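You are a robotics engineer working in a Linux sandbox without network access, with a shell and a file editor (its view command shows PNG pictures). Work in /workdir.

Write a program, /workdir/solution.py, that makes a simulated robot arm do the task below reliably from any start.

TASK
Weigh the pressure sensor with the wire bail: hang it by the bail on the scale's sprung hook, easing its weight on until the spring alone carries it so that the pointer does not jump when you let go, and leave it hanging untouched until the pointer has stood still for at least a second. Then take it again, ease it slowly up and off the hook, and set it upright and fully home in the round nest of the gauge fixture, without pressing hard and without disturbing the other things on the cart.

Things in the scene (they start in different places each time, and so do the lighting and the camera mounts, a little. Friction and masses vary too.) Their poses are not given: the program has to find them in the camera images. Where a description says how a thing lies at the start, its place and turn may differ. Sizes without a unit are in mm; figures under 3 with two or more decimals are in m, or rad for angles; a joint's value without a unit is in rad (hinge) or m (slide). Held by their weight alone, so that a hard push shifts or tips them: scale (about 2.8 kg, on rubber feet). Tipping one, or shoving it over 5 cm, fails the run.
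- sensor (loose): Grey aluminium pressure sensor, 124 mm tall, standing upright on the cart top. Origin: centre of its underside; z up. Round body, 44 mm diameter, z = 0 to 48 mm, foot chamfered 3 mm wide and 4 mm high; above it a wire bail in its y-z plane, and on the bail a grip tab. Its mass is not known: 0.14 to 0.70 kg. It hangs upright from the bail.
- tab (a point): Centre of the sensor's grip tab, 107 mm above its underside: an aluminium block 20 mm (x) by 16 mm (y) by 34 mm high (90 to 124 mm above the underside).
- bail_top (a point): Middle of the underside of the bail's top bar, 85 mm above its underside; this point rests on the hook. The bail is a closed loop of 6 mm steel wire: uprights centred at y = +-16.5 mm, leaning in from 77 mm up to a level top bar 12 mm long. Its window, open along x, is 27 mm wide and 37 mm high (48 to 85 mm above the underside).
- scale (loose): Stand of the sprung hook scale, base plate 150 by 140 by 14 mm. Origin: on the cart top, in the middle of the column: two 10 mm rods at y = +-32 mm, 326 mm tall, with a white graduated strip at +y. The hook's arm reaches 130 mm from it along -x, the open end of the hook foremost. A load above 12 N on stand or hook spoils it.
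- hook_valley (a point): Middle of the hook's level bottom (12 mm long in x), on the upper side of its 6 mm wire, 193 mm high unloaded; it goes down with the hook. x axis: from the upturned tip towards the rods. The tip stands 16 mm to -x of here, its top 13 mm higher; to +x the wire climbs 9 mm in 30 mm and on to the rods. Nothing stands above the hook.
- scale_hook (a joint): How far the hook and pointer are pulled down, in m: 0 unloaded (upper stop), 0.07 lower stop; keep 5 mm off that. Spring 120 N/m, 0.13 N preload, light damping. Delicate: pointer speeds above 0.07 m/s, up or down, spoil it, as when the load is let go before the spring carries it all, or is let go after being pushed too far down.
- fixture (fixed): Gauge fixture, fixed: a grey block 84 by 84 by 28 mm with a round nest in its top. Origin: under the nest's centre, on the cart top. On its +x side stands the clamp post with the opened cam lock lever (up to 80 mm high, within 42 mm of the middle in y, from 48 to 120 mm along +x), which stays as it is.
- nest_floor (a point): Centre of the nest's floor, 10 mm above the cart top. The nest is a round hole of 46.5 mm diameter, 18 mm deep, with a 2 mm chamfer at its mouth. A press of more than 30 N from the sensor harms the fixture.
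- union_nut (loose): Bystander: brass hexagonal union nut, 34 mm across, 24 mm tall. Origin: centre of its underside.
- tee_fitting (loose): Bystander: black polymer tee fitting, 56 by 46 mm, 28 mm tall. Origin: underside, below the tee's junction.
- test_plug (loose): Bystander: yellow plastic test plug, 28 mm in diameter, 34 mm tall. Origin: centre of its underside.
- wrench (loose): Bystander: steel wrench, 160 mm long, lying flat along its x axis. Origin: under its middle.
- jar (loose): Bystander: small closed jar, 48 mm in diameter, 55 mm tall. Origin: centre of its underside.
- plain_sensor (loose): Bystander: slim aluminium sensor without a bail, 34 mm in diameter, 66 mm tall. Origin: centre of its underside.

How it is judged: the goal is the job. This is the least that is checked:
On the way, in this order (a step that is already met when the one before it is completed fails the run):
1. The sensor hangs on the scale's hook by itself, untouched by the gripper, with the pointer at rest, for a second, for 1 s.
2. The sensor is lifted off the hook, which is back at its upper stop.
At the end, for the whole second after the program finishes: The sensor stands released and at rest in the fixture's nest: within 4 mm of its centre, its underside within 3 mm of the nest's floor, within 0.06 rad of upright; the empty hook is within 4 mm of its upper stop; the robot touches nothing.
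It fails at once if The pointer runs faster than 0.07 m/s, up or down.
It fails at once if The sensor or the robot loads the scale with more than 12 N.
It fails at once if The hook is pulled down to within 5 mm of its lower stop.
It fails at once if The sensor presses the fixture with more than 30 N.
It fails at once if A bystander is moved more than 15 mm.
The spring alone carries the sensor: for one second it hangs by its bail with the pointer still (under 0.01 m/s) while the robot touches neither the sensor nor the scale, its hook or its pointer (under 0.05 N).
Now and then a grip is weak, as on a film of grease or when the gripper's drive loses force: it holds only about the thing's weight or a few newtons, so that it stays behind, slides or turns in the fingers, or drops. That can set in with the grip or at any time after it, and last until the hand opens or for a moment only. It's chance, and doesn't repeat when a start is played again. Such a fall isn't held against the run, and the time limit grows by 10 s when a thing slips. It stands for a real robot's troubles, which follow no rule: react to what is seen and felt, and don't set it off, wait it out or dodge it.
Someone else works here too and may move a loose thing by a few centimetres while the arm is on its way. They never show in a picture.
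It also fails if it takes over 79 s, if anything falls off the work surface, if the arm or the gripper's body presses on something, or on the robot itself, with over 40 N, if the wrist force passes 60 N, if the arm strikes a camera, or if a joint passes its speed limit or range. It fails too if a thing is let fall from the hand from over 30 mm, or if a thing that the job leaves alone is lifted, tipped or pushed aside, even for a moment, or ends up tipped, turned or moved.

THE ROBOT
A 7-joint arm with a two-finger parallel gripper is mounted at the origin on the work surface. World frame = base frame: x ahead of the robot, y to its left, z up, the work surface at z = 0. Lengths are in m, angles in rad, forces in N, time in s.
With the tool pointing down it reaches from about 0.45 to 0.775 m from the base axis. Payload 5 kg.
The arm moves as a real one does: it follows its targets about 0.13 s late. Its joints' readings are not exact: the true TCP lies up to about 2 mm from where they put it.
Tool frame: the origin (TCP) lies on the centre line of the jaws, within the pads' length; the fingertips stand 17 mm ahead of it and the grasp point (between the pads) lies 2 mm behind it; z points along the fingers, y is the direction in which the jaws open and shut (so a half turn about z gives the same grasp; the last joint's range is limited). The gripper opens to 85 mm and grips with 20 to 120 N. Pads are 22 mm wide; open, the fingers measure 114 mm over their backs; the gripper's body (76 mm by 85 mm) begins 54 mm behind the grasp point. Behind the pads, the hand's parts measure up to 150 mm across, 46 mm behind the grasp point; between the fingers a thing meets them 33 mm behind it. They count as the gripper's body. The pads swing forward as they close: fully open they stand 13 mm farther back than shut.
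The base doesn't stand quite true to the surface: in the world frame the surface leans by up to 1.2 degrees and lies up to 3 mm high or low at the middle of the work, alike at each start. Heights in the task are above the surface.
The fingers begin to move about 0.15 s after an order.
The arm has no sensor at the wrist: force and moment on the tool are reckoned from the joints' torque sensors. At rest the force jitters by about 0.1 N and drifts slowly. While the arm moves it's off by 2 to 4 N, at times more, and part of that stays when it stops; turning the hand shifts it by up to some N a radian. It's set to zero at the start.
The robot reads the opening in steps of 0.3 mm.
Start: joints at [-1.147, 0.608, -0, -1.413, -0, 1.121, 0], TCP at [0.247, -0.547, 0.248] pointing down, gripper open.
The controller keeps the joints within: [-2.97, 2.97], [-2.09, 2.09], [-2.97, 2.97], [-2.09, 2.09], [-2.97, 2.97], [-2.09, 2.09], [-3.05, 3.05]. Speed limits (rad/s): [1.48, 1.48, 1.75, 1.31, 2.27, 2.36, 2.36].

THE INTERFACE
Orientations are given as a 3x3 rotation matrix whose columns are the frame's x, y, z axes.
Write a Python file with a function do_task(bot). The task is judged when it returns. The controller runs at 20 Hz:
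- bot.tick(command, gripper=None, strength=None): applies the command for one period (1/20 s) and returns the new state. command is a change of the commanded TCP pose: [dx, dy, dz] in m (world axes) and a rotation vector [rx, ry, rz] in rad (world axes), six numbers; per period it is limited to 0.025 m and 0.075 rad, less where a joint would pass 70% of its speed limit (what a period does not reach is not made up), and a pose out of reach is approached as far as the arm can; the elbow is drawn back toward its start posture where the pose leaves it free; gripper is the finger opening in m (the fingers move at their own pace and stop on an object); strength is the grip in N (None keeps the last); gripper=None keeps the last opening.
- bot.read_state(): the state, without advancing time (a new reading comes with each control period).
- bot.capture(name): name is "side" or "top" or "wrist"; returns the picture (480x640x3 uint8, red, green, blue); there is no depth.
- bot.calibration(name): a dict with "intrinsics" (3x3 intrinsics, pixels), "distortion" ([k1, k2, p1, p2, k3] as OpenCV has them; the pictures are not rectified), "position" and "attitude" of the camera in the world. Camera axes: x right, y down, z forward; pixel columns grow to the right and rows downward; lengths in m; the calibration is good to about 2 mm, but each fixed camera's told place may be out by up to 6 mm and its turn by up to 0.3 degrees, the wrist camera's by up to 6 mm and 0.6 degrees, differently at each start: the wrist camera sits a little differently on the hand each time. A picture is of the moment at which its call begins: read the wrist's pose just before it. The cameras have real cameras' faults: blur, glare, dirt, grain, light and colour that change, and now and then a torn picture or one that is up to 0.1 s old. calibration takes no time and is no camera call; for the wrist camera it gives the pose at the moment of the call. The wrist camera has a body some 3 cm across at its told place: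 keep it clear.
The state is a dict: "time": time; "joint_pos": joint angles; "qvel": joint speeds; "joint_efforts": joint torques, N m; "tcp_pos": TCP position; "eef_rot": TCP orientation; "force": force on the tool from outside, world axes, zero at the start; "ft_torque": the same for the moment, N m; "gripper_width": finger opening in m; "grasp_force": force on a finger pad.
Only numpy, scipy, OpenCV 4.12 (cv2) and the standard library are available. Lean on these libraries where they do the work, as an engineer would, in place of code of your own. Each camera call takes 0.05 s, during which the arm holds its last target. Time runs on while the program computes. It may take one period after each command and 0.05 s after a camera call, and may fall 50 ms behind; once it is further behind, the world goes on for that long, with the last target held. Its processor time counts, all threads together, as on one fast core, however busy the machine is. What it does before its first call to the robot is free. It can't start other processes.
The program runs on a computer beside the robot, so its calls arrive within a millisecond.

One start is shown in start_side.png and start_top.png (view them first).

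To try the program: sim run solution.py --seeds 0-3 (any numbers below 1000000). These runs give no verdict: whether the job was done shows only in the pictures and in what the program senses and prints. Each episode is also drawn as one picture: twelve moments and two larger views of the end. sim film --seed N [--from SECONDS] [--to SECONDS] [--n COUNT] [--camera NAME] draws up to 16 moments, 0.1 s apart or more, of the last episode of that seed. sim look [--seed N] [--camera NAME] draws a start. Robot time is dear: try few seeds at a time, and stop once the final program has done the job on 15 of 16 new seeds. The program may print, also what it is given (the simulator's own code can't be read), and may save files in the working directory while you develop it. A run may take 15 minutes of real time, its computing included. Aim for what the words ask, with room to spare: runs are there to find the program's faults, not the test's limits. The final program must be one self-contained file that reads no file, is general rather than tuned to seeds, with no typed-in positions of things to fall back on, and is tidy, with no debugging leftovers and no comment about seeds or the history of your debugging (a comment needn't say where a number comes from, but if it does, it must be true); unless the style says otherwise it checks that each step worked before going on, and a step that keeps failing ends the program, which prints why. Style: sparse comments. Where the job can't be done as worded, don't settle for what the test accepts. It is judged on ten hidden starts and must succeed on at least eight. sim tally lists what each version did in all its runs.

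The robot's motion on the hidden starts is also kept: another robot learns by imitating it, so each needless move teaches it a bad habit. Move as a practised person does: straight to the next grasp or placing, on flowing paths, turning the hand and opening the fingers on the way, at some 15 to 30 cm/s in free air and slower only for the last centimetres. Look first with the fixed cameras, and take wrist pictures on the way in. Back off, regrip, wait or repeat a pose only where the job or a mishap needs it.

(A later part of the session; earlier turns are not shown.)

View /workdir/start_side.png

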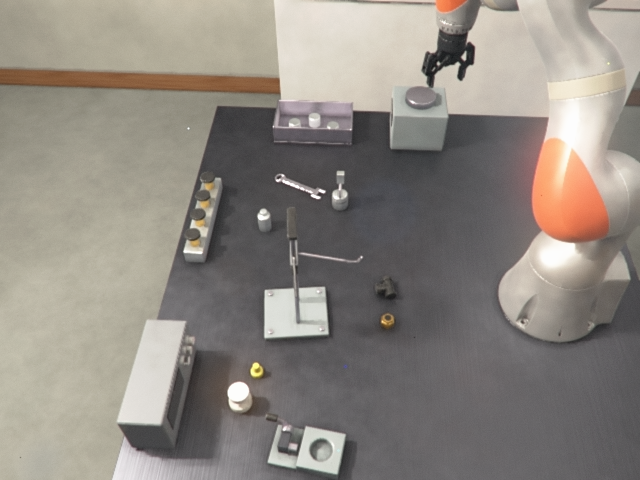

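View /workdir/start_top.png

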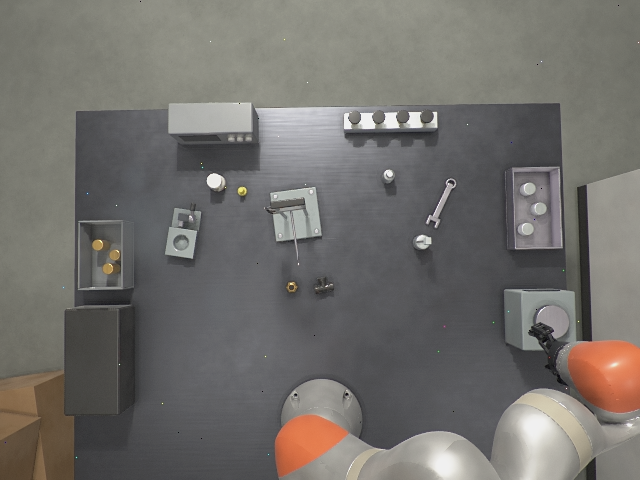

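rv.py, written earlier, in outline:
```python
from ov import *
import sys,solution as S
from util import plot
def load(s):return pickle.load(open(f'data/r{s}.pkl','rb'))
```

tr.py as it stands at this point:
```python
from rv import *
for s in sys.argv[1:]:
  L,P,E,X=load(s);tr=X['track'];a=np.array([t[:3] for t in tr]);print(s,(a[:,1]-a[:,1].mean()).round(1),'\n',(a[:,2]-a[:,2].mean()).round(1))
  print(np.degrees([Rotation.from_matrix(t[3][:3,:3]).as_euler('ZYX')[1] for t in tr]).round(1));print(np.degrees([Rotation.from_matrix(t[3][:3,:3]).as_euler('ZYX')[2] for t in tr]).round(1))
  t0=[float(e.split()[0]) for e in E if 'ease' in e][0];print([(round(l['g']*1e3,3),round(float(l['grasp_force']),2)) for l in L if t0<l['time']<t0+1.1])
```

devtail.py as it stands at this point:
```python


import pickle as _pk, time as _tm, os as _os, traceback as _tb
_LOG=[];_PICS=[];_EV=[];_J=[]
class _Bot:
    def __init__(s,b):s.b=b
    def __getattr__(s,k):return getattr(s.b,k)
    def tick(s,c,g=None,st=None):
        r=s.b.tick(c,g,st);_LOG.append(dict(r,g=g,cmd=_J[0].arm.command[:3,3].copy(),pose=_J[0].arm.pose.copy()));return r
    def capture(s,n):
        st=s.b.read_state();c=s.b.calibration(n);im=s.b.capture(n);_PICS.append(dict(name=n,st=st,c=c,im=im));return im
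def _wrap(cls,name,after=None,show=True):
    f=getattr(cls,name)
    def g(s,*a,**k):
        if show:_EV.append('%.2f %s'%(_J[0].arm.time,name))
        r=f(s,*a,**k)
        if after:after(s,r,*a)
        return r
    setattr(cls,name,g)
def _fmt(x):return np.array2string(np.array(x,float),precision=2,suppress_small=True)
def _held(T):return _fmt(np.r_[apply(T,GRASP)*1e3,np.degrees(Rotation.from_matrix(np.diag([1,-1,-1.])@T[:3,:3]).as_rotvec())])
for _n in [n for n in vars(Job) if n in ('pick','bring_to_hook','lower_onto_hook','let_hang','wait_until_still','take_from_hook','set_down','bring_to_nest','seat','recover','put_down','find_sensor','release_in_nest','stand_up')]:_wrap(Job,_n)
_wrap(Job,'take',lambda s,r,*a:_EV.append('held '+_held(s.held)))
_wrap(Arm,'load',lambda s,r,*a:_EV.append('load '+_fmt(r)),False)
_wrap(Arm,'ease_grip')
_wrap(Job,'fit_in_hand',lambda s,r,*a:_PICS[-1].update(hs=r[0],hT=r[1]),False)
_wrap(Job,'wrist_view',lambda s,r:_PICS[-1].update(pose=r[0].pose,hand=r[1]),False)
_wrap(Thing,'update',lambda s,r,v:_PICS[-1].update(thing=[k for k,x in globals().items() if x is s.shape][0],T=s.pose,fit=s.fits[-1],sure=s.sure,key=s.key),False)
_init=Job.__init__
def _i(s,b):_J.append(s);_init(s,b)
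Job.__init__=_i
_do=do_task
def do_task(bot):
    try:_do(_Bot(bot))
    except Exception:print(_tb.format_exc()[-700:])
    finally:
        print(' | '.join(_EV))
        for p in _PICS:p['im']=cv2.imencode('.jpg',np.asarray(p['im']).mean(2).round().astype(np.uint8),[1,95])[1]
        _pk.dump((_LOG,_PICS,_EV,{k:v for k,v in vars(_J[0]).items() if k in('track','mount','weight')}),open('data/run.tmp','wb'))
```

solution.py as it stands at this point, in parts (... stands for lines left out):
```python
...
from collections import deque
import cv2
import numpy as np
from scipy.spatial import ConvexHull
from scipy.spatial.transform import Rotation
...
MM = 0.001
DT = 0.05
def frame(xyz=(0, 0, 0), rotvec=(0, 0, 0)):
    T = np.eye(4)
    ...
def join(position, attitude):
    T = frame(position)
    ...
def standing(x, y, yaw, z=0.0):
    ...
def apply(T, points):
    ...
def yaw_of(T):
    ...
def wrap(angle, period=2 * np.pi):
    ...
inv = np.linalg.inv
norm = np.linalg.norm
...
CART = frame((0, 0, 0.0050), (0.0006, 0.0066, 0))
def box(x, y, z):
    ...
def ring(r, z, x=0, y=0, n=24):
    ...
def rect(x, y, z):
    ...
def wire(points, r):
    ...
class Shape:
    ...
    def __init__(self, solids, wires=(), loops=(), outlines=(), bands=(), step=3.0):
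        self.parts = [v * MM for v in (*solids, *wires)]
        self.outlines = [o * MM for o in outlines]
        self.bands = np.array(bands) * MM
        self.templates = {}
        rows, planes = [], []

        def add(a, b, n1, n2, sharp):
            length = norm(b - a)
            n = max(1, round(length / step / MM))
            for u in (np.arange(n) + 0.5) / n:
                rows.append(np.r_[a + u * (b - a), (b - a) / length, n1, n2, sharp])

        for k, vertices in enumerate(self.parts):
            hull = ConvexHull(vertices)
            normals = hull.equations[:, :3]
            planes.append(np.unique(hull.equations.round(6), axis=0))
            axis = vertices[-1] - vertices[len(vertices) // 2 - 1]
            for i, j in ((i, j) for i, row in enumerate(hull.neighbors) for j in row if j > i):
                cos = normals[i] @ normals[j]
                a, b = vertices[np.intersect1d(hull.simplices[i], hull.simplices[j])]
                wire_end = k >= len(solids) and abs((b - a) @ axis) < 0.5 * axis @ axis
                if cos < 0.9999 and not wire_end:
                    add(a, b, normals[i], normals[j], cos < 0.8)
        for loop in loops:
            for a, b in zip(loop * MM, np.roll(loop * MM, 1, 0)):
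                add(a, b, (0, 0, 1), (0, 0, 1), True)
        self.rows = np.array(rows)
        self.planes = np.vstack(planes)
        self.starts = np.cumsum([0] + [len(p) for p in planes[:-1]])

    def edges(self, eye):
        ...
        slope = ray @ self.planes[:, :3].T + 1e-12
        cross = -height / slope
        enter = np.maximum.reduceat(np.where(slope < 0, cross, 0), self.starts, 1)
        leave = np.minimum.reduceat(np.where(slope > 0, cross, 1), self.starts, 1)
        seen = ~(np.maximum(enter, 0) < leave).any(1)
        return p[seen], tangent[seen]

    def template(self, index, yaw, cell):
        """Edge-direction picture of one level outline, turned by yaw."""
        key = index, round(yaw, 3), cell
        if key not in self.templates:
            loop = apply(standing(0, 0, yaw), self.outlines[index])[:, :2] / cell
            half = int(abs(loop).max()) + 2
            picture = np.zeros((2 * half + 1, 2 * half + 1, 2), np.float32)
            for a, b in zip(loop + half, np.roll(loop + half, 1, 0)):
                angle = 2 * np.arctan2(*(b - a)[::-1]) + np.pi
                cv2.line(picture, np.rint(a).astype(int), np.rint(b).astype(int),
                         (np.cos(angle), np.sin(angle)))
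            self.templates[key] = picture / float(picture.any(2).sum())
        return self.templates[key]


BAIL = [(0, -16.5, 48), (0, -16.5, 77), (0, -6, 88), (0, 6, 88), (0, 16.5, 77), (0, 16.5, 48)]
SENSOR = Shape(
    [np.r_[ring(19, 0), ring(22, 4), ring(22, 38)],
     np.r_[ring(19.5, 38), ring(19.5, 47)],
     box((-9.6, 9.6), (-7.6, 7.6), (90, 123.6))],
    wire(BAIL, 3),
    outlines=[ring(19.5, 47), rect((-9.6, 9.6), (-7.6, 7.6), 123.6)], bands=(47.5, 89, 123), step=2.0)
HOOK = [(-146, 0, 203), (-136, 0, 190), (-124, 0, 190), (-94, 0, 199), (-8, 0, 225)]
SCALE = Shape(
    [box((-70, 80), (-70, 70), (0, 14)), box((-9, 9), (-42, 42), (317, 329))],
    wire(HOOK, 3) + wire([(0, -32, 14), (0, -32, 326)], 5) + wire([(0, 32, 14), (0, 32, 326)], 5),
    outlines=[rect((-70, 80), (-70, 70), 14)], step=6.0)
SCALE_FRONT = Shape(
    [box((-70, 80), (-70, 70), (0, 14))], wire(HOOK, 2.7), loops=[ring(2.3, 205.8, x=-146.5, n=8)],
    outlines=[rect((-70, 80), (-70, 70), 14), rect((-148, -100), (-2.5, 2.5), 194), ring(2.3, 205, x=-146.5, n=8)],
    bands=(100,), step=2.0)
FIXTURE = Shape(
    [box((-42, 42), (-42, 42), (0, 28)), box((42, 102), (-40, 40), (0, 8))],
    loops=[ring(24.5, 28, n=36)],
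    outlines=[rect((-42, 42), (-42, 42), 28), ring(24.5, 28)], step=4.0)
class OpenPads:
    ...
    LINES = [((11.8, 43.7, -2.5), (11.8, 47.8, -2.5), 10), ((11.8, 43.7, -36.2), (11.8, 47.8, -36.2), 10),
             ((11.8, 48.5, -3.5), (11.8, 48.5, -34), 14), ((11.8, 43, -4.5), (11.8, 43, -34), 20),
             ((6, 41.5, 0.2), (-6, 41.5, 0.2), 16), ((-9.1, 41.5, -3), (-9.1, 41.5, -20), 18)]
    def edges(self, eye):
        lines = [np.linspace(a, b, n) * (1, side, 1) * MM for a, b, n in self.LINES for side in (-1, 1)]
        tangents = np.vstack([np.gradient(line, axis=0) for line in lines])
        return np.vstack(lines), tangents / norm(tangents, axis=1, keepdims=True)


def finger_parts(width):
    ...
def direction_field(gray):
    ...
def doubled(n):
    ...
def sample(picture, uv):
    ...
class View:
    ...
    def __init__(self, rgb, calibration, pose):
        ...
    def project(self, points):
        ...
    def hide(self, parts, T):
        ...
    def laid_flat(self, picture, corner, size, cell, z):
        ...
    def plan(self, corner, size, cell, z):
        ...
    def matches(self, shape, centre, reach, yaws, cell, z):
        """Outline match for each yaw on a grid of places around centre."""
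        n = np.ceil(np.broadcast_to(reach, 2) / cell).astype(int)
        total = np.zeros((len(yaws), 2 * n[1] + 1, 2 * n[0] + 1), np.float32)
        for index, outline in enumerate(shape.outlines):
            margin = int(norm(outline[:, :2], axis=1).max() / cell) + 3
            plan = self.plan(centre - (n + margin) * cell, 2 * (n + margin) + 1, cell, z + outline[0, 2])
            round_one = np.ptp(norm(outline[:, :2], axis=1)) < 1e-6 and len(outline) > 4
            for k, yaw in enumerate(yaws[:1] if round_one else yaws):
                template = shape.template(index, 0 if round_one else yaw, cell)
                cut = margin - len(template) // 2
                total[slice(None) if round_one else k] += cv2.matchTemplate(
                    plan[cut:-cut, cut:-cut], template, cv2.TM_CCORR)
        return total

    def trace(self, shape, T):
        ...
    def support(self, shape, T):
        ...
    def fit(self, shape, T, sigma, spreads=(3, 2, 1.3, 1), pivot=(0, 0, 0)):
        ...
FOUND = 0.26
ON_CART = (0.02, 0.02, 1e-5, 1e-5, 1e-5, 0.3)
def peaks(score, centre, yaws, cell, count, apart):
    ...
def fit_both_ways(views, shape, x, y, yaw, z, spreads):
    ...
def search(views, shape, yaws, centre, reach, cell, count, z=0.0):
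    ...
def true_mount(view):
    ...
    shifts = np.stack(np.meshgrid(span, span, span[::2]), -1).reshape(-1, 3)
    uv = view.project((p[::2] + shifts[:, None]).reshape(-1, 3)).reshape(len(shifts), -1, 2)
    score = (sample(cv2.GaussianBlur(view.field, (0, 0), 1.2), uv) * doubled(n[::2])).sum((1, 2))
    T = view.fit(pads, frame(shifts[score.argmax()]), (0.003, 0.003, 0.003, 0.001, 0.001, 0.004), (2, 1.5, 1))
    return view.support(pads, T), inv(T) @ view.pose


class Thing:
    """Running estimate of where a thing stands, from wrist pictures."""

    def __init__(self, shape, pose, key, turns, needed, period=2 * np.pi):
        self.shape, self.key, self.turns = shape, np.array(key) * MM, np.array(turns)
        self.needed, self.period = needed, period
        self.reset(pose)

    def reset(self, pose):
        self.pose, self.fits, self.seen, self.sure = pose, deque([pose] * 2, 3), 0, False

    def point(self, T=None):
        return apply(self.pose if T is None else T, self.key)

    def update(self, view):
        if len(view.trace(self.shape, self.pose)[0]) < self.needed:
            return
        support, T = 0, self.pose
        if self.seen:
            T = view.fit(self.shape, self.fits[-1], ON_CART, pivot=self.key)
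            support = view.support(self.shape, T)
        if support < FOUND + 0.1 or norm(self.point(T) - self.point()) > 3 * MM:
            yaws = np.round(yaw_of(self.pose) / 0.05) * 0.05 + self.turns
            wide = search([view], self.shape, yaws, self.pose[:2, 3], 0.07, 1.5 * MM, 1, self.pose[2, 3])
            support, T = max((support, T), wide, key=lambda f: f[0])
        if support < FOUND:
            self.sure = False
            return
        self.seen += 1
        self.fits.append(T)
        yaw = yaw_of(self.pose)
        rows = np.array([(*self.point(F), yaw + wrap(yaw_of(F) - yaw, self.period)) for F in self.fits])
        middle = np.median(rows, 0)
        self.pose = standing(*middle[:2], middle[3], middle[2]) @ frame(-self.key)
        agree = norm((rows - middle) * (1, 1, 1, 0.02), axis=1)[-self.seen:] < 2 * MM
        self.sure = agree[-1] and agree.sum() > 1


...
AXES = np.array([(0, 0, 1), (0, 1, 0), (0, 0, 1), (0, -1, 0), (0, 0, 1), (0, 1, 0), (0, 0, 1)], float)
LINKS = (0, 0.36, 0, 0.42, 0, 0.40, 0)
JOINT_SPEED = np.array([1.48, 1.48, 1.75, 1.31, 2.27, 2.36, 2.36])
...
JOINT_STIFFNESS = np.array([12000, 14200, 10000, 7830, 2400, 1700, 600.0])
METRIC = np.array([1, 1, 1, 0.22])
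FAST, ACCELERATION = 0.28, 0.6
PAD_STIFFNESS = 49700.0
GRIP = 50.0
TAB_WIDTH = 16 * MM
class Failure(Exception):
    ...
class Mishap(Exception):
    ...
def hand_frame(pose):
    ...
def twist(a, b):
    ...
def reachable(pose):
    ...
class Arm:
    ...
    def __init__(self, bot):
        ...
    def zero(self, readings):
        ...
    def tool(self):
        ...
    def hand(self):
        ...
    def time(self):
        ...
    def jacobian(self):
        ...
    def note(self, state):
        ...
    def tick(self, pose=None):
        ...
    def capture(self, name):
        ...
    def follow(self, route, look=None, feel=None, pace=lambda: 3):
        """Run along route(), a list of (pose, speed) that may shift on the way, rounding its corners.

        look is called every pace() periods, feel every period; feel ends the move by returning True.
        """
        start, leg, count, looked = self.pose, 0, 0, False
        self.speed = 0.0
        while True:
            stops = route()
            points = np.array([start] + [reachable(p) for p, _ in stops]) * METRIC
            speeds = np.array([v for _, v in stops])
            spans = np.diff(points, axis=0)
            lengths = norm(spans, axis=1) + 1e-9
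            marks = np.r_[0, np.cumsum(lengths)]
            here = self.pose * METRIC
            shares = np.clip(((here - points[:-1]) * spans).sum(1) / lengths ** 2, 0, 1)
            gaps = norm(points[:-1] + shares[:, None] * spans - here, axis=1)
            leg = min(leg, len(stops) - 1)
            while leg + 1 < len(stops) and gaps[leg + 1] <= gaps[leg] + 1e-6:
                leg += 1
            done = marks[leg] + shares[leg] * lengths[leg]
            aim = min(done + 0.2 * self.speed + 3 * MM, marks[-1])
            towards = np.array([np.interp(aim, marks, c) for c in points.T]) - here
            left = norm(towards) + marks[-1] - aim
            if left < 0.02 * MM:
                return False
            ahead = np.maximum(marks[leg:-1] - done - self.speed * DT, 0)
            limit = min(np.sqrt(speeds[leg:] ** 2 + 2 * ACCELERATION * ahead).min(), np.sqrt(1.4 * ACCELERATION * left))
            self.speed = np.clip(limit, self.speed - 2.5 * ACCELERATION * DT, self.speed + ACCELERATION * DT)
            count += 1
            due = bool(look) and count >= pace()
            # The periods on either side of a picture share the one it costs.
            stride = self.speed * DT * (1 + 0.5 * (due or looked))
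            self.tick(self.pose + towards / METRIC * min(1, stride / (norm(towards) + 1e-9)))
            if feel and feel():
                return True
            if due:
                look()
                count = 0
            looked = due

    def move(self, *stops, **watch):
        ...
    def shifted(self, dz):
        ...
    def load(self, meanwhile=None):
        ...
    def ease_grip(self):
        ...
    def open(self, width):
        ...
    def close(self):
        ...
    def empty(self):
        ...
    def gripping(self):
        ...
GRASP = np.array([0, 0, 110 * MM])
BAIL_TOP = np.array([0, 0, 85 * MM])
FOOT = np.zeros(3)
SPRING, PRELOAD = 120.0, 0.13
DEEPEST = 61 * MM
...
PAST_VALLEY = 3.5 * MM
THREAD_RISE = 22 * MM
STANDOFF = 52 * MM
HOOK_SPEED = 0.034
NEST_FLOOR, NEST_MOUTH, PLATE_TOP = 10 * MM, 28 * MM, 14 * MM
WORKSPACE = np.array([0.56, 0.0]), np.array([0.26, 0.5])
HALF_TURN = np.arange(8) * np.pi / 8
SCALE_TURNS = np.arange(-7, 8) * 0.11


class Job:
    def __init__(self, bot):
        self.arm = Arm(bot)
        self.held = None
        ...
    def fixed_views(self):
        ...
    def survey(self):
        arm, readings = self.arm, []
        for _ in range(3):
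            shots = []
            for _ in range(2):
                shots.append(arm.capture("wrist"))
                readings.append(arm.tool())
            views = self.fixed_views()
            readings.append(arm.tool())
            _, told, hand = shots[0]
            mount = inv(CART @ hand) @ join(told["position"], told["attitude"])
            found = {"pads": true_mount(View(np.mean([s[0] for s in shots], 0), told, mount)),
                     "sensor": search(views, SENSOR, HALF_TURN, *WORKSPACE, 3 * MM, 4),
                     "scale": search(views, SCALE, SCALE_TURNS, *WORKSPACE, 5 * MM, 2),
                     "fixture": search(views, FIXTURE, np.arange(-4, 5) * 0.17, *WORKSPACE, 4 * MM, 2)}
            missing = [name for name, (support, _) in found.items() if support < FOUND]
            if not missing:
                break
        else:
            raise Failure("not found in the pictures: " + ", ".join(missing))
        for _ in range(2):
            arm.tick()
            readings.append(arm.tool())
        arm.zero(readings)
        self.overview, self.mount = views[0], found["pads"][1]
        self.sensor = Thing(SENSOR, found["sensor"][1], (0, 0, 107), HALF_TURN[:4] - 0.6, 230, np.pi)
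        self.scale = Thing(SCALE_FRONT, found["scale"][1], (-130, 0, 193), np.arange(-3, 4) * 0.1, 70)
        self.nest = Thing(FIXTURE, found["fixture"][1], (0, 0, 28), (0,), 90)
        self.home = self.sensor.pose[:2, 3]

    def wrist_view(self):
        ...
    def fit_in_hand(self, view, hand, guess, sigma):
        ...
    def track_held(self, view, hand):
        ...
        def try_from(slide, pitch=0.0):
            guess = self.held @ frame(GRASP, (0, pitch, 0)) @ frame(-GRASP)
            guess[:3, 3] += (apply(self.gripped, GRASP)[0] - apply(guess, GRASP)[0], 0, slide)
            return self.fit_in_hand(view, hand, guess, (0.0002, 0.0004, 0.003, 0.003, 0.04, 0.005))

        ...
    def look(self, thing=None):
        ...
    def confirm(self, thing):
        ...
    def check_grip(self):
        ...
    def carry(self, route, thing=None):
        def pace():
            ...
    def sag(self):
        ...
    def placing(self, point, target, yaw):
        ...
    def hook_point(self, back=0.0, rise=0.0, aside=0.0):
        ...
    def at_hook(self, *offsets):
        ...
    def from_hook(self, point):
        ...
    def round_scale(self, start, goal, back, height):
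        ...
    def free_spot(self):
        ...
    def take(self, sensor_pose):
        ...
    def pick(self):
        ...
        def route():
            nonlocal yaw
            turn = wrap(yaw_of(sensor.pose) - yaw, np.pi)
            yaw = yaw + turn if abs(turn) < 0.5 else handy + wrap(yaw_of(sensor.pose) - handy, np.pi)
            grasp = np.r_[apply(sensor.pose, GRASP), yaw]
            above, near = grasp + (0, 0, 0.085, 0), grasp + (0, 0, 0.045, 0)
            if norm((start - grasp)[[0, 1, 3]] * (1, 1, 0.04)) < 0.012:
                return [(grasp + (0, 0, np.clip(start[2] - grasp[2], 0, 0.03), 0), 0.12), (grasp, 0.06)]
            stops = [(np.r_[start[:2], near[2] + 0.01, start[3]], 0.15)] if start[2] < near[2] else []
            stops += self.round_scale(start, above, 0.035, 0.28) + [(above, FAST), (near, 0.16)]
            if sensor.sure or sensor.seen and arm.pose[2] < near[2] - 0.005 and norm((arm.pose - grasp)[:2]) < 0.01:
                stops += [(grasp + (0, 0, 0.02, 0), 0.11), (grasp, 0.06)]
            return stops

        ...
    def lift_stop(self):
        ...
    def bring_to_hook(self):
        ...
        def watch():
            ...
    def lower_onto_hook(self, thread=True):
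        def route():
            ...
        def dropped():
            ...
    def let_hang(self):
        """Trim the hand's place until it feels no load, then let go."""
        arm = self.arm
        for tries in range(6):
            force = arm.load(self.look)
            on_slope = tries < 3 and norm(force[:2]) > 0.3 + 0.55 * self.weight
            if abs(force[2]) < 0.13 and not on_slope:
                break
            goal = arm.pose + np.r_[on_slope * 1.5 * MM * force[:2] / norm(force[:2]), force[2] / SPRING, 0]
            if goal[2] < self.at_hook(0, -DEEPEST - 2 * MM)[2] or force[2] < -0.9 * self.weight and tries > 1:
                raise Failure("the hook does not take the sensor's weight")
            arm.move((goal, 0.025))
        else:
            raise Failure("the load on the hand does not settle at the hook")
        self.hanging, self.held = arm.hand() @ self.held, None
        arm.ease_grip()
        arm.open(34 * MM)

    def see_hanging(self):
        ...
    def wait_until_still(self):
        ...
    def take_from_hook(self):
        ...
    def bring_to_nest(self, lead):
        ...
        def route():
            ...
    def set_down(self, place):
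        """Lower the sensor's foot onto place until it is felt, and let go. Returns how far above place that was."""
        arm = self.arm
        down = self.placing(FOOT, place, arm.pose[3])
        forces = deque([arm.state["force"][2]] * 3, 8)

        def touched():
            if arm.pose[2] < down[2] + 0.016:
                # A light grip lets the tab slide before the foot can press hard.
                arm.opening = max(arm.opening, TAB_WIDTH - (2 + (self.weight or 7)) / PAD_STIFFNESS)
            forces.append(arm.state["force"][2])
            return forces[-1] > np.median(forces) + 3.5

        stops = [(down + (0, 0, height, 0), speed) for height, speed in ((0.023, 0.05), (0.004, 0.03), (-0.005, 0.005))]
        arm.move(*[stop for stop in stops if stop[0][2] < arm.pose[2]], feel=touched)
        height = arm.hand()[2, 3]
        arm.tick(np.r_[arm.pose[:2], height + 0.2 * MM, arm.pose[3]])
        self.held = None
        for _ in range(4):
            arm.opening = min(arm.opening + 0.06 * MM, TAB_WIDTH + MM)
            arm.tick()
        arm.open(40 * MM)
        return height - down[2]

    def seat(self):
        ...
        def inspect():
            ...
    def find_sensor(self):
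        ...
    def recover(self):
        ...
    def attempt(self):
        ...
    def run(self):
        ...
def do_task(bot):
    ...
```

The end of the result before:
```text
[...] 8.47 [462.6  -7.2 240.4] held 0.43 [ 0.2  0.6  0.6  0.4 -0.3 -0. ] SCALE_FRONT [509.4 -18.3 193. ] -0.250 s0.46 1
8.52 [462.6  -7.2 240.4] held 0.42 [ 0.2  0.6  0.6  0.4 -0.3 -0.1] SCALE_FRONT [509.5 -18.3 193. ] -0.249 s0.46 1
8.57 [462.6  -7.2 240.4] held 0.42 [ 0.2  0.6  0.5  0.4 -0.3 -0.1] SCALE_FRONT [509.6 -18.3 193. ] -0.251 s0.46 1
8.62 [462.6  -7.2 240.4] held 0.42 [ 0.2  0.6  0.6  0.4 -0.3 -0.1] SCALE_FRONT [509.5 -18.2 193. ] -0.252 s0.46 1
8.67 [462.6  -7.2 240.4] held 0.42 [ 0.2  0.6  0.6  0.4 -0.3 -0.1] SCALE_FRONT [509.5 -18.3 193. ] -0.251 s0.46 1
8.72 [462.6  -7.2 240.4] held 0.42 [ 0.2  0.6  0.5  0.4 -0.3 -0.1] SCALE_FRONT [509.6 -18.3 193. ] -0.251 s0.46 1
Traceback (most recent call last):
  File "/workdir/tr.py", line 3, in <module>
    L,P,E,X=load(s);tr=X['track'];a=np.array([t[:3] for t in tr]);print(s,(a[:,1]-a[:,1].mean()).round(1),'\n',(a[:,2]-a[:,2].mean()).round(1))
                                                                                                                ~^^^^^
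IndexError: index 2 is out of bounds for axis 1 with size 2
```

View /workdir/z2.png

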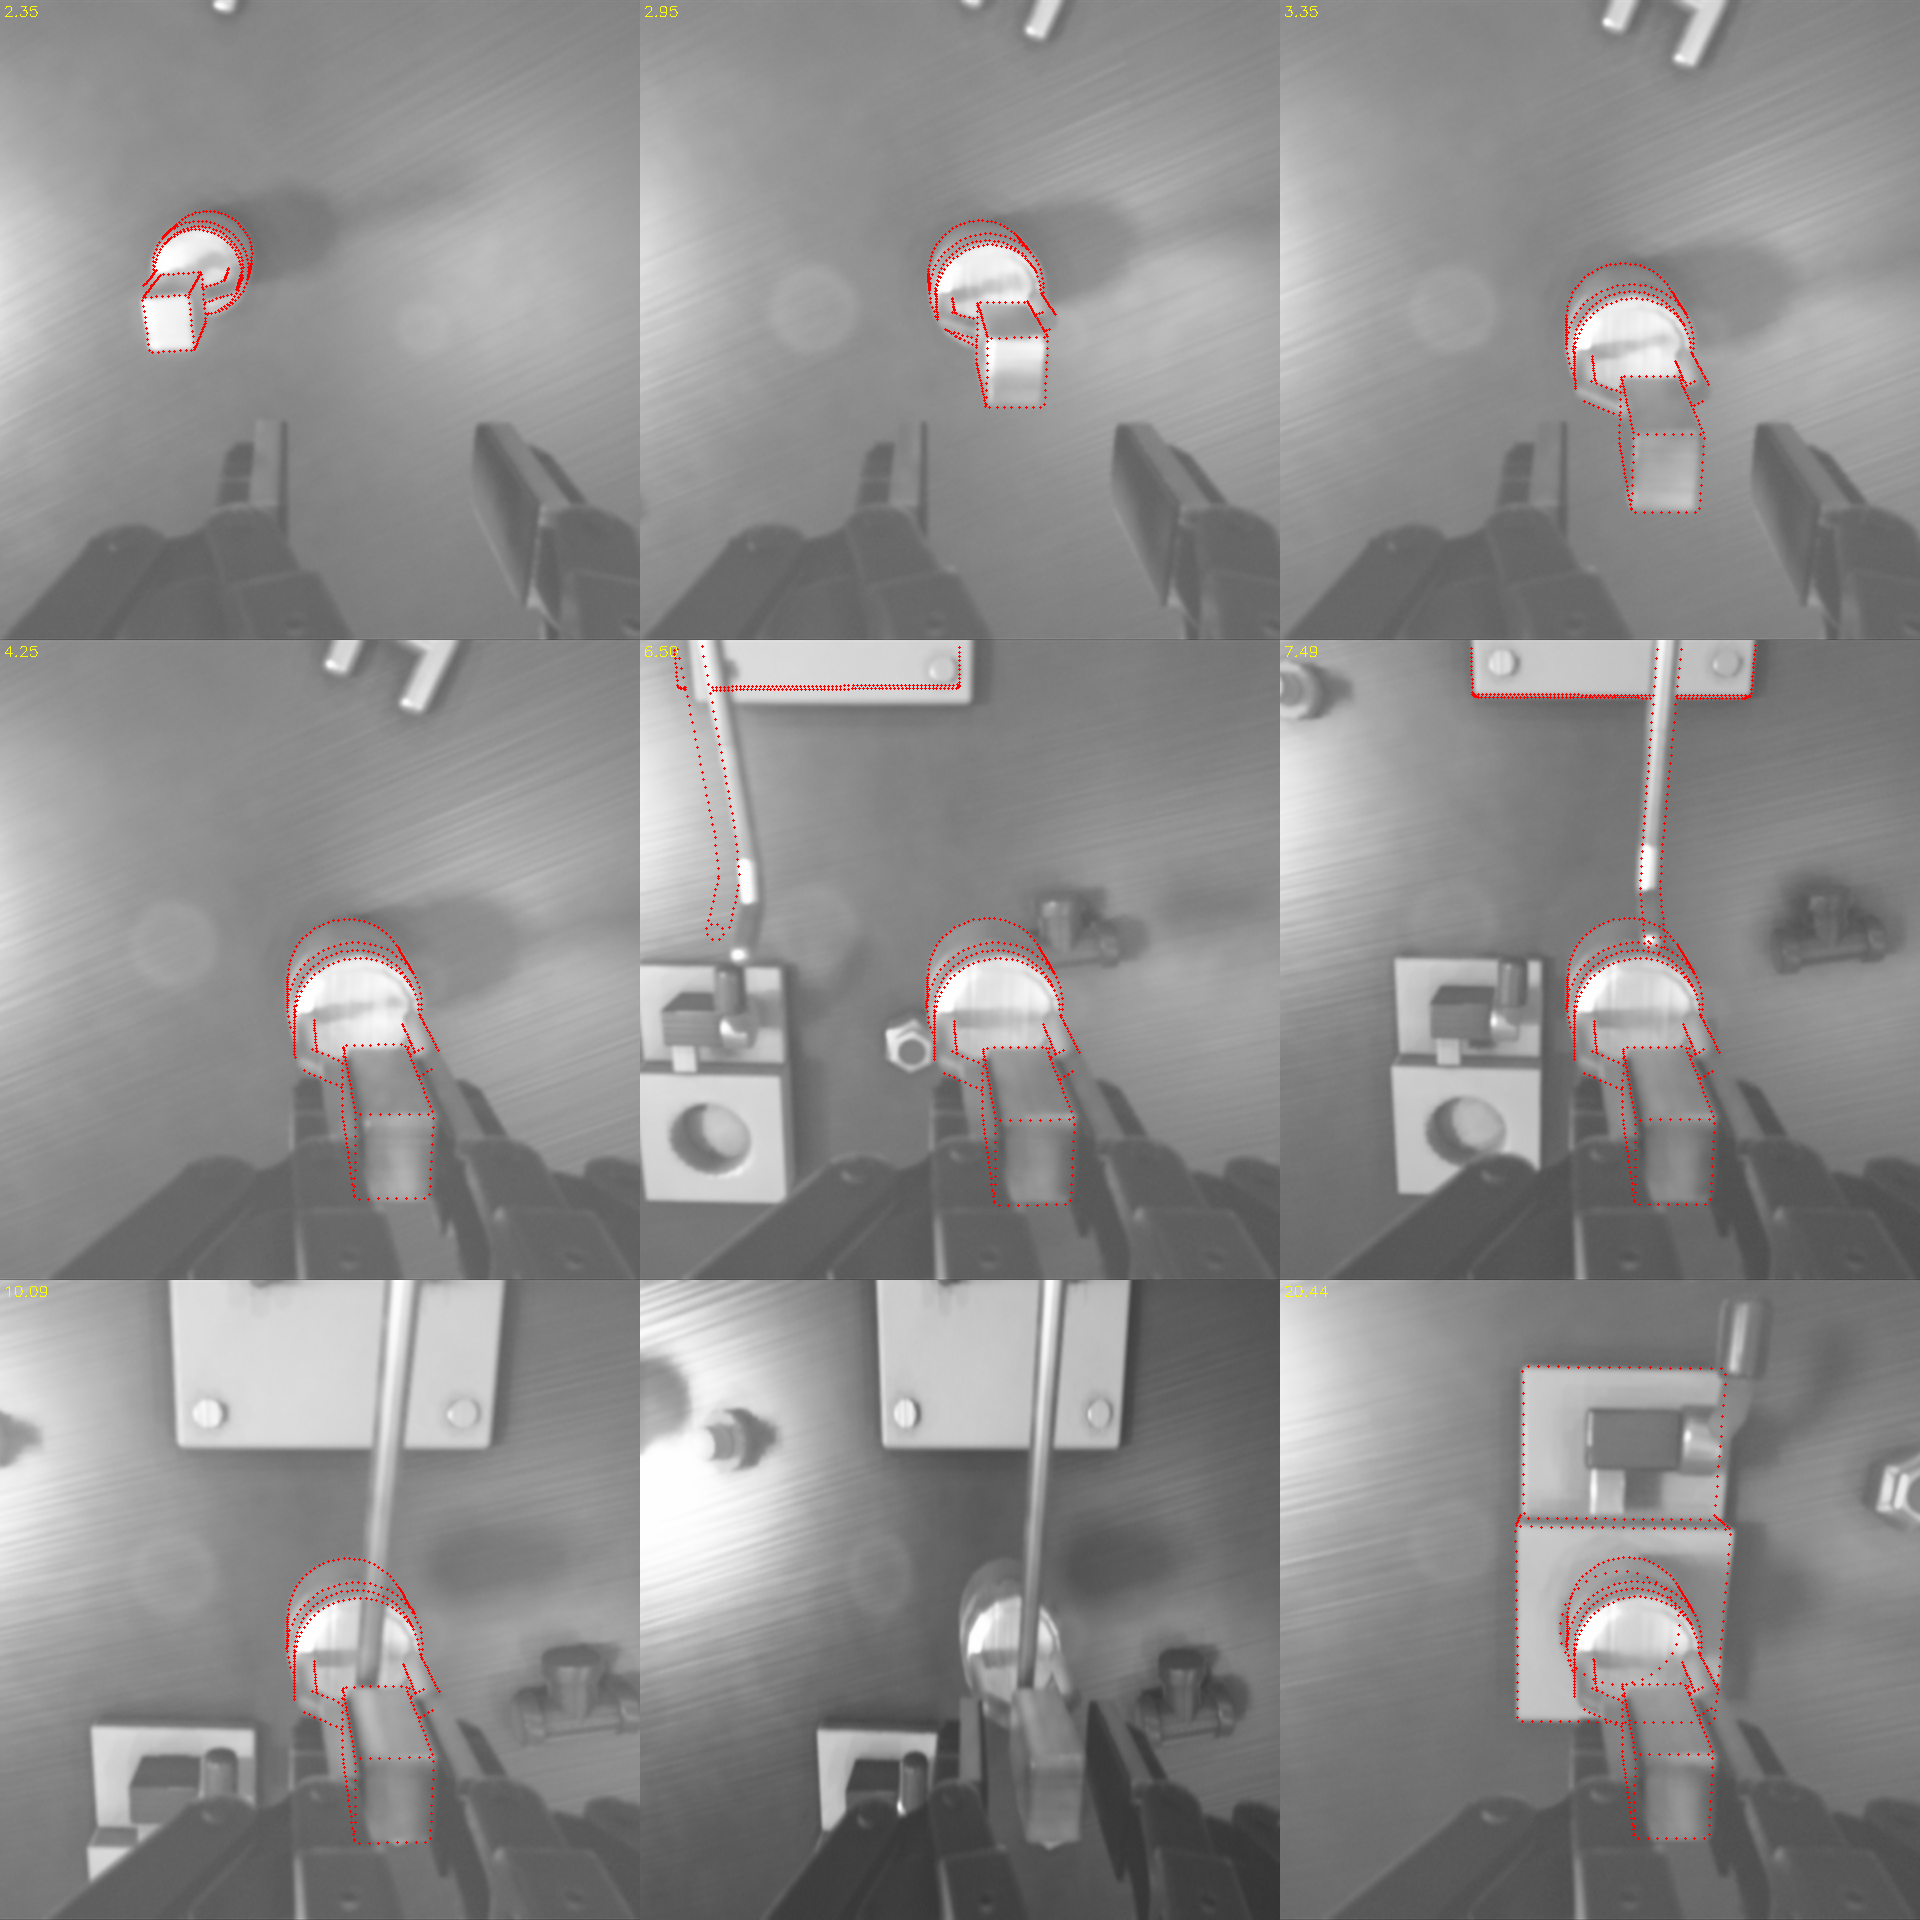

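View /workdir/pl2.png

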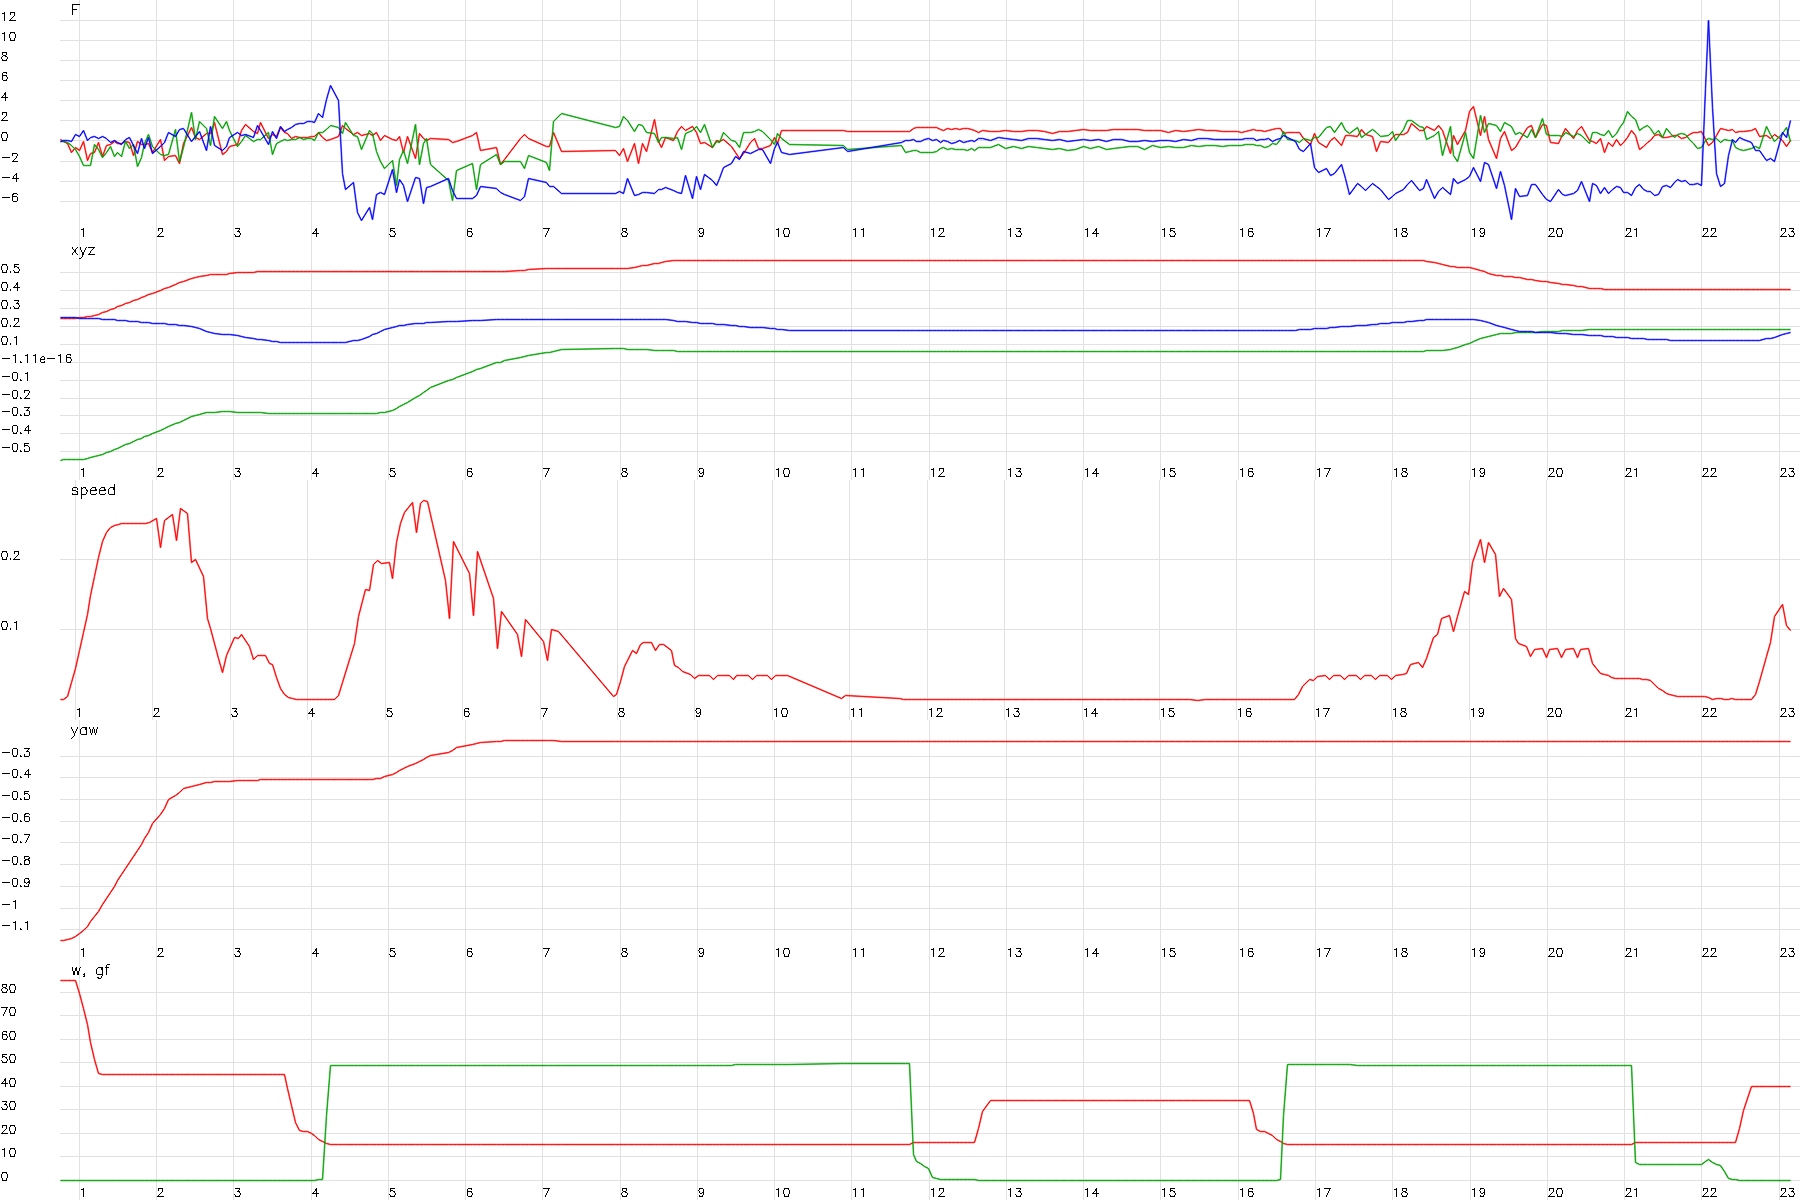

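```bash
cd /workdir; python3 - <<'E'
s=open('part1.py').read()
a=s.index("    def template(self");b=s.index("BAIL = [")
s=s[:a]+'''    def templates(self, outline, yaws, cell):
        """Edge-direction pictures of a level outline for each yaw, and the cell of their common corner."""
        loops = np.rint([apply(standing(0, 0, yaw), outline)[:, :2] / cell for yaw in yaws]).astype(int)
        corner = loops.min((0, 1))
        pictures = np.zeros((len(yaws), *(np.ptp(loops, (0, 1))[::-1] + 1), 2), np.float32)
        sides = np.roll(outline, 1, 0) - outline
        for picture, loop, yaw in zip(pictures, loops - corner, yaws):
            angles = 2 * (np.arctan2(sides[:, 1], sides[:, 0]) + yaw) + np.pi
            for a, b, angle in zip(loop, np.roll(loop, 1, 0), angles):
                cv2.line(picture, a, b, (np.cos(angle), np.sin(angle)))
            picture /= picture.any(2).sum()
        return pictures, corner


'''+s[b:]
s=s.replace("        self.templates = {}\n","")
s=s.replace('''    def templates(self, outline, yaws, cell):''','''    @staticmethod
    def templates(outline, yaws, cell):''')
a=s.index("        for index, outline in enumerate");b=s.index("        return total\n")
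s=s[:a]+'''        for outline in shape.outlines:
            centred_ring = len(outline) > 4 and norm(outline[:, :2].mean(0)) < MM
            pictures, corner = shape.templates(outline, yaws[:1] if centred_ring else yaws, cell)
            size = 2 * n + pictures.shape[2:0:-1]
            plan = self.plan(centre + (corner - n) * cell, size, cell, z + outline[0, 2])
            total += np.array([cv2.matchTemplate(plan, picture, cv2.TM_CCORR) for picture in pictures])
'''+s[b:]
s=s.replace("np.linspace(a, b, n) * (1, side, 1) * MM for","(np.linspace(a, b, n) * (1, side, 1) - (0, 0.5, 0)) * MM for")
open('part1.py','w').write(s)
s=open('part2.py').read()
a=s.index("class Thing");b=s.index("        self.seen += 1")
s=s[:a]+'''class Thing:
    """Running estimate of where a thing stands, from wrist pictures."""

    def __init__(self, shape, pose, key, turns, reach, needed, period=2 * np.pi):
        self.shape, self.key, self.turns = shape, np.array(key) * MM, np.array(turns)
        self.reach, self.needed, self.period = reach, needed, period
        self.reset(pose)

    def reset(self, pose):
        self.pose, self.fits, self.seen, self.sure = pose, deque([pose] * 2, 3), 0, False

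    def point(self, T=None):
        return apply(self.pose if T is None else T, self.key)

    def update(self, view):
        if len(view.trace(self.shape, self.pose)[0]) < self.needed:
            return
        support, T = 0, self.pose
        if self.seen:
            T = view.fit(self.shape, self.fits[-1], ON_CART, pivot=self.key)
            support = view.support(self.shape, T)
        if support < FOUND + 0.15 or self.seen < 2:
            wide = search([view], self.shape, yaw_of(self.pose) + self.turns, self.pose[:2, 3],
                          self.reach, 2 * MM, 1, self.pose[2, 3])
            support, T = max((support, T), wide, key=lambda f: f[0])
        jumped = norm(self.point(T) - self.point()) > 15 * MM
        if support < FOUND + 0.08 * jumped or len(view.trace(self.shape, T)[0]) < 0.7 * self.needed:
            self.sure = False
            return
'''+s[b:]
s=s.replace("- 0.6, 230,","- 0.6, 0.07, 230,").replace("* 0.1, 70)","* 0.08, 0.07, 110)").replace("(0,), 90)","(0,), 0.024, 110)")
s=s.replace("0.2 * self.speed + 3 * MM","0.17 * self.speed + 2 * MM")
s=s.replace('''            if sensor.sure or sensor.seen and arm.pose[2] < near[2] - 0.005 and norm((arm.pose - grasp)[:2]) < 0.01:
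                stops += [(grasp + (0, 0, 0.02, 0), 0.11), (grasp, 0.06)]
            return stops
''','''            height = arm.pose[2] - grasp[2]
            lined_up = norm((arm.pose - grasp) * (1, 1, 0, 0.03)) < 0.007 + max(0, 0.6 * (height - 0.04))
            if lined_up and (sensor.sure or height < 0.033):
                stops += [(grasp + (0, 0, 0.02, 0), 0.11), (grasp, 0.06)]
            return stops
''').replace("grasp + (0, 0, 0.045, 0)\n","grasp + (0, 0, 0.038, 0)\n").replace("near[2] + 0.01, start","near[2] + 0.02, start")
s=s.replace('''        for _ in range(2):
            self.held_support, T = self.fit_in_hand(view, hand, T, (0.003, 0.001, 0.0004, 0.005, 0.04, 0.015))
''','''        for sigma in (AS_GRIPPED, AS_GRIPPED, SLIDING):
            self.held_support, T = self.fit_in_hand(view, hand, T, sigma)
''').replace("guess, (0.0002, 0.0004, 0.003, 0.003, 0.04, 0.005))","guess, SLIDING)")
s=s.replace("SCALE_TURNS = np","AS_GRIPPED = (0.003, 0.001, 0.0004, 0.004, 0.04, 0.008)\nSLIDING = (0.0002, 0.0004, 0.003, 0.003, 0.04, 0.004)\nSCALE_TURNS = np")
s=s.replace('''        for tries in range(6):
            force''','''        # Let go at once, a load F would make the pointer run at F / sqrt(k m).
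        harmless = 0.028 * np.sqrt(SPRING * self.weight / 9.81)
        for tries in range(6):
            force''').replace("abs(force[2]) < 0.13","abs(force[2]) < harmless")
s=s.replace("force[:2] / norm(force[:2]), force[2] / SPRING, 0]","force[:2] / norm(force[:2]), (force[2] - 0.06 * np.sign(force[2])) / SPRING, 0]")
s=s.replace("height + 0.2 * MM","height + 0.05 * MM")
open('part2.py','w').write(s)
E
cat > go.sh <<'E'
#!/bin/bash
cd /workdir; cat part1.py part2.py > solution.py
one(){ s=$1; cat solution.py devtail.py $EXTRA | sed "s#data/run.tmp#data/r$s.pkl#" > dev$s.py; sim run dev$s.py --seeds $s > out$s.txt 2>&1; rm dev$s.py; }
export -f one; printf '%s\n' "$@" | xargs -P 3 -I{} bash -c 'one {}'
for s in "$@"; do grep -v '^1 run\|printed:' out$s.txt | sed 's/ (forces smoothed.*limit)//'; rm out$s.txt; done
E
cat > tr.py <<'E'
from rv import *
for s in sys.argv[1:]:
  L,P,E,X=load(s);a=np.array(X['track']);print(s,' '.join('%.1f'%x for x in a[:,1]-np.median(a[:,1])))
  t0=[float(e.split()[0]) for e in E if 'ease' in e][0];print('   N',' '.join('%.2f'%l['grasp_force'] for l in L if t0<l['time']<t0+1.2))
E
python3 tr.py 0 1 2 3; time ./go.sh 4 6 8 9 10 12
```

```text
0 -0.7 -0.6 -0.8 0.1 0.0 0.1 -0.6 -0.3 0.0 -0.4 0.0 -0.1 -0.4 0.1 0.1 0.0 -0.5 0.0 -0.1 0.1 0.1
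   N 49.70 49.72 49.71 13.34 11.19 10.44 9.73 9.05 8.64 8.38 8.18 8.05 4.08 3.88 3.79 3.73 2.38 2.31 2.24 2.14 0.00 0.00
1 0.2 -0.2 -0.2 -0.5 0.2 0.2 -0.0 -1.0 0.0 0.3 0.1 -0.0 -0.2 -0.1 -0.0 0.0 0.1 0.0 -0.1 0.1 -0.2 0.1 -0.5 0.2
   N 49.31 49.31 49.31 11.05 8.40 7.45 6.57 5.74 2.96 2.64 2.40 2.20 0.08 0.09 0.09 0.08 0.08 0.08 0.08 0.08 0.00 0.00
2 -0.1 -0.2 -0.0 0.1 0.1 1.4 0.3 0.0 0.1 -0.0 1.2 0.0 -0.0 0.0 0.7 0.0 0.0 -0.0 -0.2 -0.1 0.3 0.1 -0.1 -0.3 -0.1 0.1 -0.0 -0.2 -0.1 -0.1 0.7
   N 49.48 49.48 49.48 10.84 7.95 6.86 5.80 4.74 1.04 0.64 0.39 0.24 0.23 0.22 0.18 0.17 0.17 0.17 0.17 0.16 0.00 0.00
3 0.0 -0.5 -0.2 0.3 0.2 -0.1 -0.2 0.1 0.1 -0.1 -0.2 -0.1 0.0 0.1 0.0 -0.1 0.0 0.1 -0.0 0.0 -0.0
   N 49.64 49.64 49.65 10.87 8.03 6.97 5.96 4.99 2.07 1.80 1.64 1.51 1.11 1.01 0.94 0.89 0.79 0.73 0.69 0.58 0.00 0.00 0.00
seed 4: ran (23.9 s, 1.25 s of it while the program computed)
  peaks: {'wrist_N': 7.56, 'joint_speed': 0.53}
    weighed: the spring carries 5.25 N
    set down 1.5 mm from the expected floor; seen seated in 4 of 4 pictures
    done: the sensor is weighed and stands in the nest
    0.80 pick | 4.00 take | held [-0.08 -0.1  -0.24  0.4  -0.18 -0.05] | 4.80 bring_to_hook | load [-0.09  0.18 -5.25] | 8.07 lower_onto_hook | 10.62 let_hang | load [ 1.   -0.17  0.17] | 11.28 ease_grip | 12.38 wait_until_still | 14.47 take_from_hook | 14.47 take | held [ 0.4  -0.09 -0.12  0.31  0.13 -0.08] | 15.18 bring_to_nest | 19.48 seat | 19.48 set_down
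seed 4 drawn, picture: /workdir/pics/film_26_4.png
seed 6: ran (23.67 s, 1.27 s of it while the program computed)
  peaks: {'wrist_N': 9.34, 'joint_speed': 0.46}
    weighed: the spring carries 3.05 N
    set down 0.2 mm from the expected floor; seen seated in 4 of 4 pictures
    done: the sensor is weighed and stands in the nest
    0.82 pick | 5.17 take | held [-0.44  0.36 -0.37  0.15 -0.28  0.11] | 5.97 bring_to_hook | load [ 0.1   0.11 -3.05] | 9.20 lower_onto_hook | 11.10 let_hang | load [0.6  0.11 0.09] | 11.75 ease_grip | 12.85 wait_until_still | 14.95 take_from_hook | 14.95 take | held [-0.31  0.3  -0.32  0.16 -0.27 -0.2 ] | 15.65 bring_to_nest | 19.00 seat | 19.00 set_down
seed 6 drawn, picture: /workdir/pics/film_27_6.png
seed 8: ran (18.69 s, 1.89 s of it while the program computed)
  peaks: {'wrist_N': 23.83, 'joint_speed': 0.52}; upsets: ['sensor was moved 16 mm at 4.1 s']
    8.9 s: the sensor slipped
    stopped: the wrist camera cannot make out the hook
    0.78 pick | 5.18 take | held [ 1.19  0.71  0.01  0.03  0.82 -0.32] | 5.98 bring_to_hook | 8.94 recover | 10.24 set_down | 11.79 find_sensor | 11.84 pick | 12.75 take | held [-0.74  0.56  0.05 -0.11 -0.11  0.22] | 13.55 bring_to_hook
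seed 8 drawn, picture: /workdir/pics/film_25_8.png
seed 9: ran (26.64 s, 1.29 s of it while the program computed)
  peaks: {'wrist_N': 9.3, 'joint_speed': 0.48}; upsets: ['sensor was moved 22 mm at 4.5 s']
    weighed: the spring carries 6.91 N
    set down 2.4 mm from the expected floor; seen seated in 4 of 4 pictures
    done: the sensor is weighed and stands in the nest
    0.78 pick | 5.93 take | held [-0.79  0.23 -0.25 -0.04 -0.8   0.05] | 6.73 bring_to_hook | load [-0.3   0.2  -6.91] | 10.97 lower_onto_hook | 13.77 let_hang | load [-0.45 -0.08 -0.01] | 14.42 ease_grip | 15.52 wait_until_still | 17.62 take_from_hook | 17.62 take | held [ 0.54  0.13  0.43  0.24  0.27 -0.15] | 18.32 bring_to_nest | 22.37 seat | 22.37 set_down
seed 9 drawn, picture: /workdir/pics/film_28_9.png
seed 10: ran (21.82 s, 1.12 s of it while the program computed)
  peaks: {'wrist_N': 11.64, 'joint_speed': 0.47}
    weighed: the spring carries 2.87 N
    set down 0.8 mm from the expected floor; seen seated in 4 of 4 pictures
    done: the sensor is weighed and stands in the nest
    0.78 pick | 3.98 take | held [ 0.13  0.1  -0.66  0.7   0.18 -0.23] | 4.78 bring_to_hook | load [ 0.2   0.02 -2.87] | 7.59 lower_onto_hook | 9.39 let_hang | load [0.63 0.46 0.11] | 10.04 ease_grip | 11.14 wait_until_still | 13.24 take_from_hook | 13.24 take | held [ 0.02 -0.17 -0.48  0.6   0.22 -0.23] | 13.94 bring_to_nest | 17.29 seat | 17.29 set_down
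seed 10 drawn, picture: /workdir/pics/film_29_10.png
seed 12: ran (24.65 s, 1.25 s of it while the program computed)
  peaks: {'wrist_N': 9.18, 'joint_speed': 0.42}
    weighed: the spring carries 6.78 N
    set down 1.0 mm from the expected floor; seen seated in 4 of 4 pictures
    done: the sensor is weighed and stands in the nest
    0.81 pick | 4.06 take | held [ 0.56  0.06  0.06 -0.02  0.29 -0.02] | 4.86 bring_to_hook | load [-0.27 -0.18 -6.78] | 8.68 lower_onto_hook | 11.53 let_hang | load [0.98 0.24 0.01] | 12.18 ease_grip | 13.28 wait_until_still | 15.38 take_from_hook | 15.38 take | held [ 0.61  0.37 -2.65  0.27  0.03 -0.2 ] | 16.07 bring_to_nest | 20.12 seat | 20.12 set_down
seed 12 drawn, picture: /workdir/pics/film_30_12.png

real	2m20.799s
user	0m0.276s
sys	0m0.091s
```

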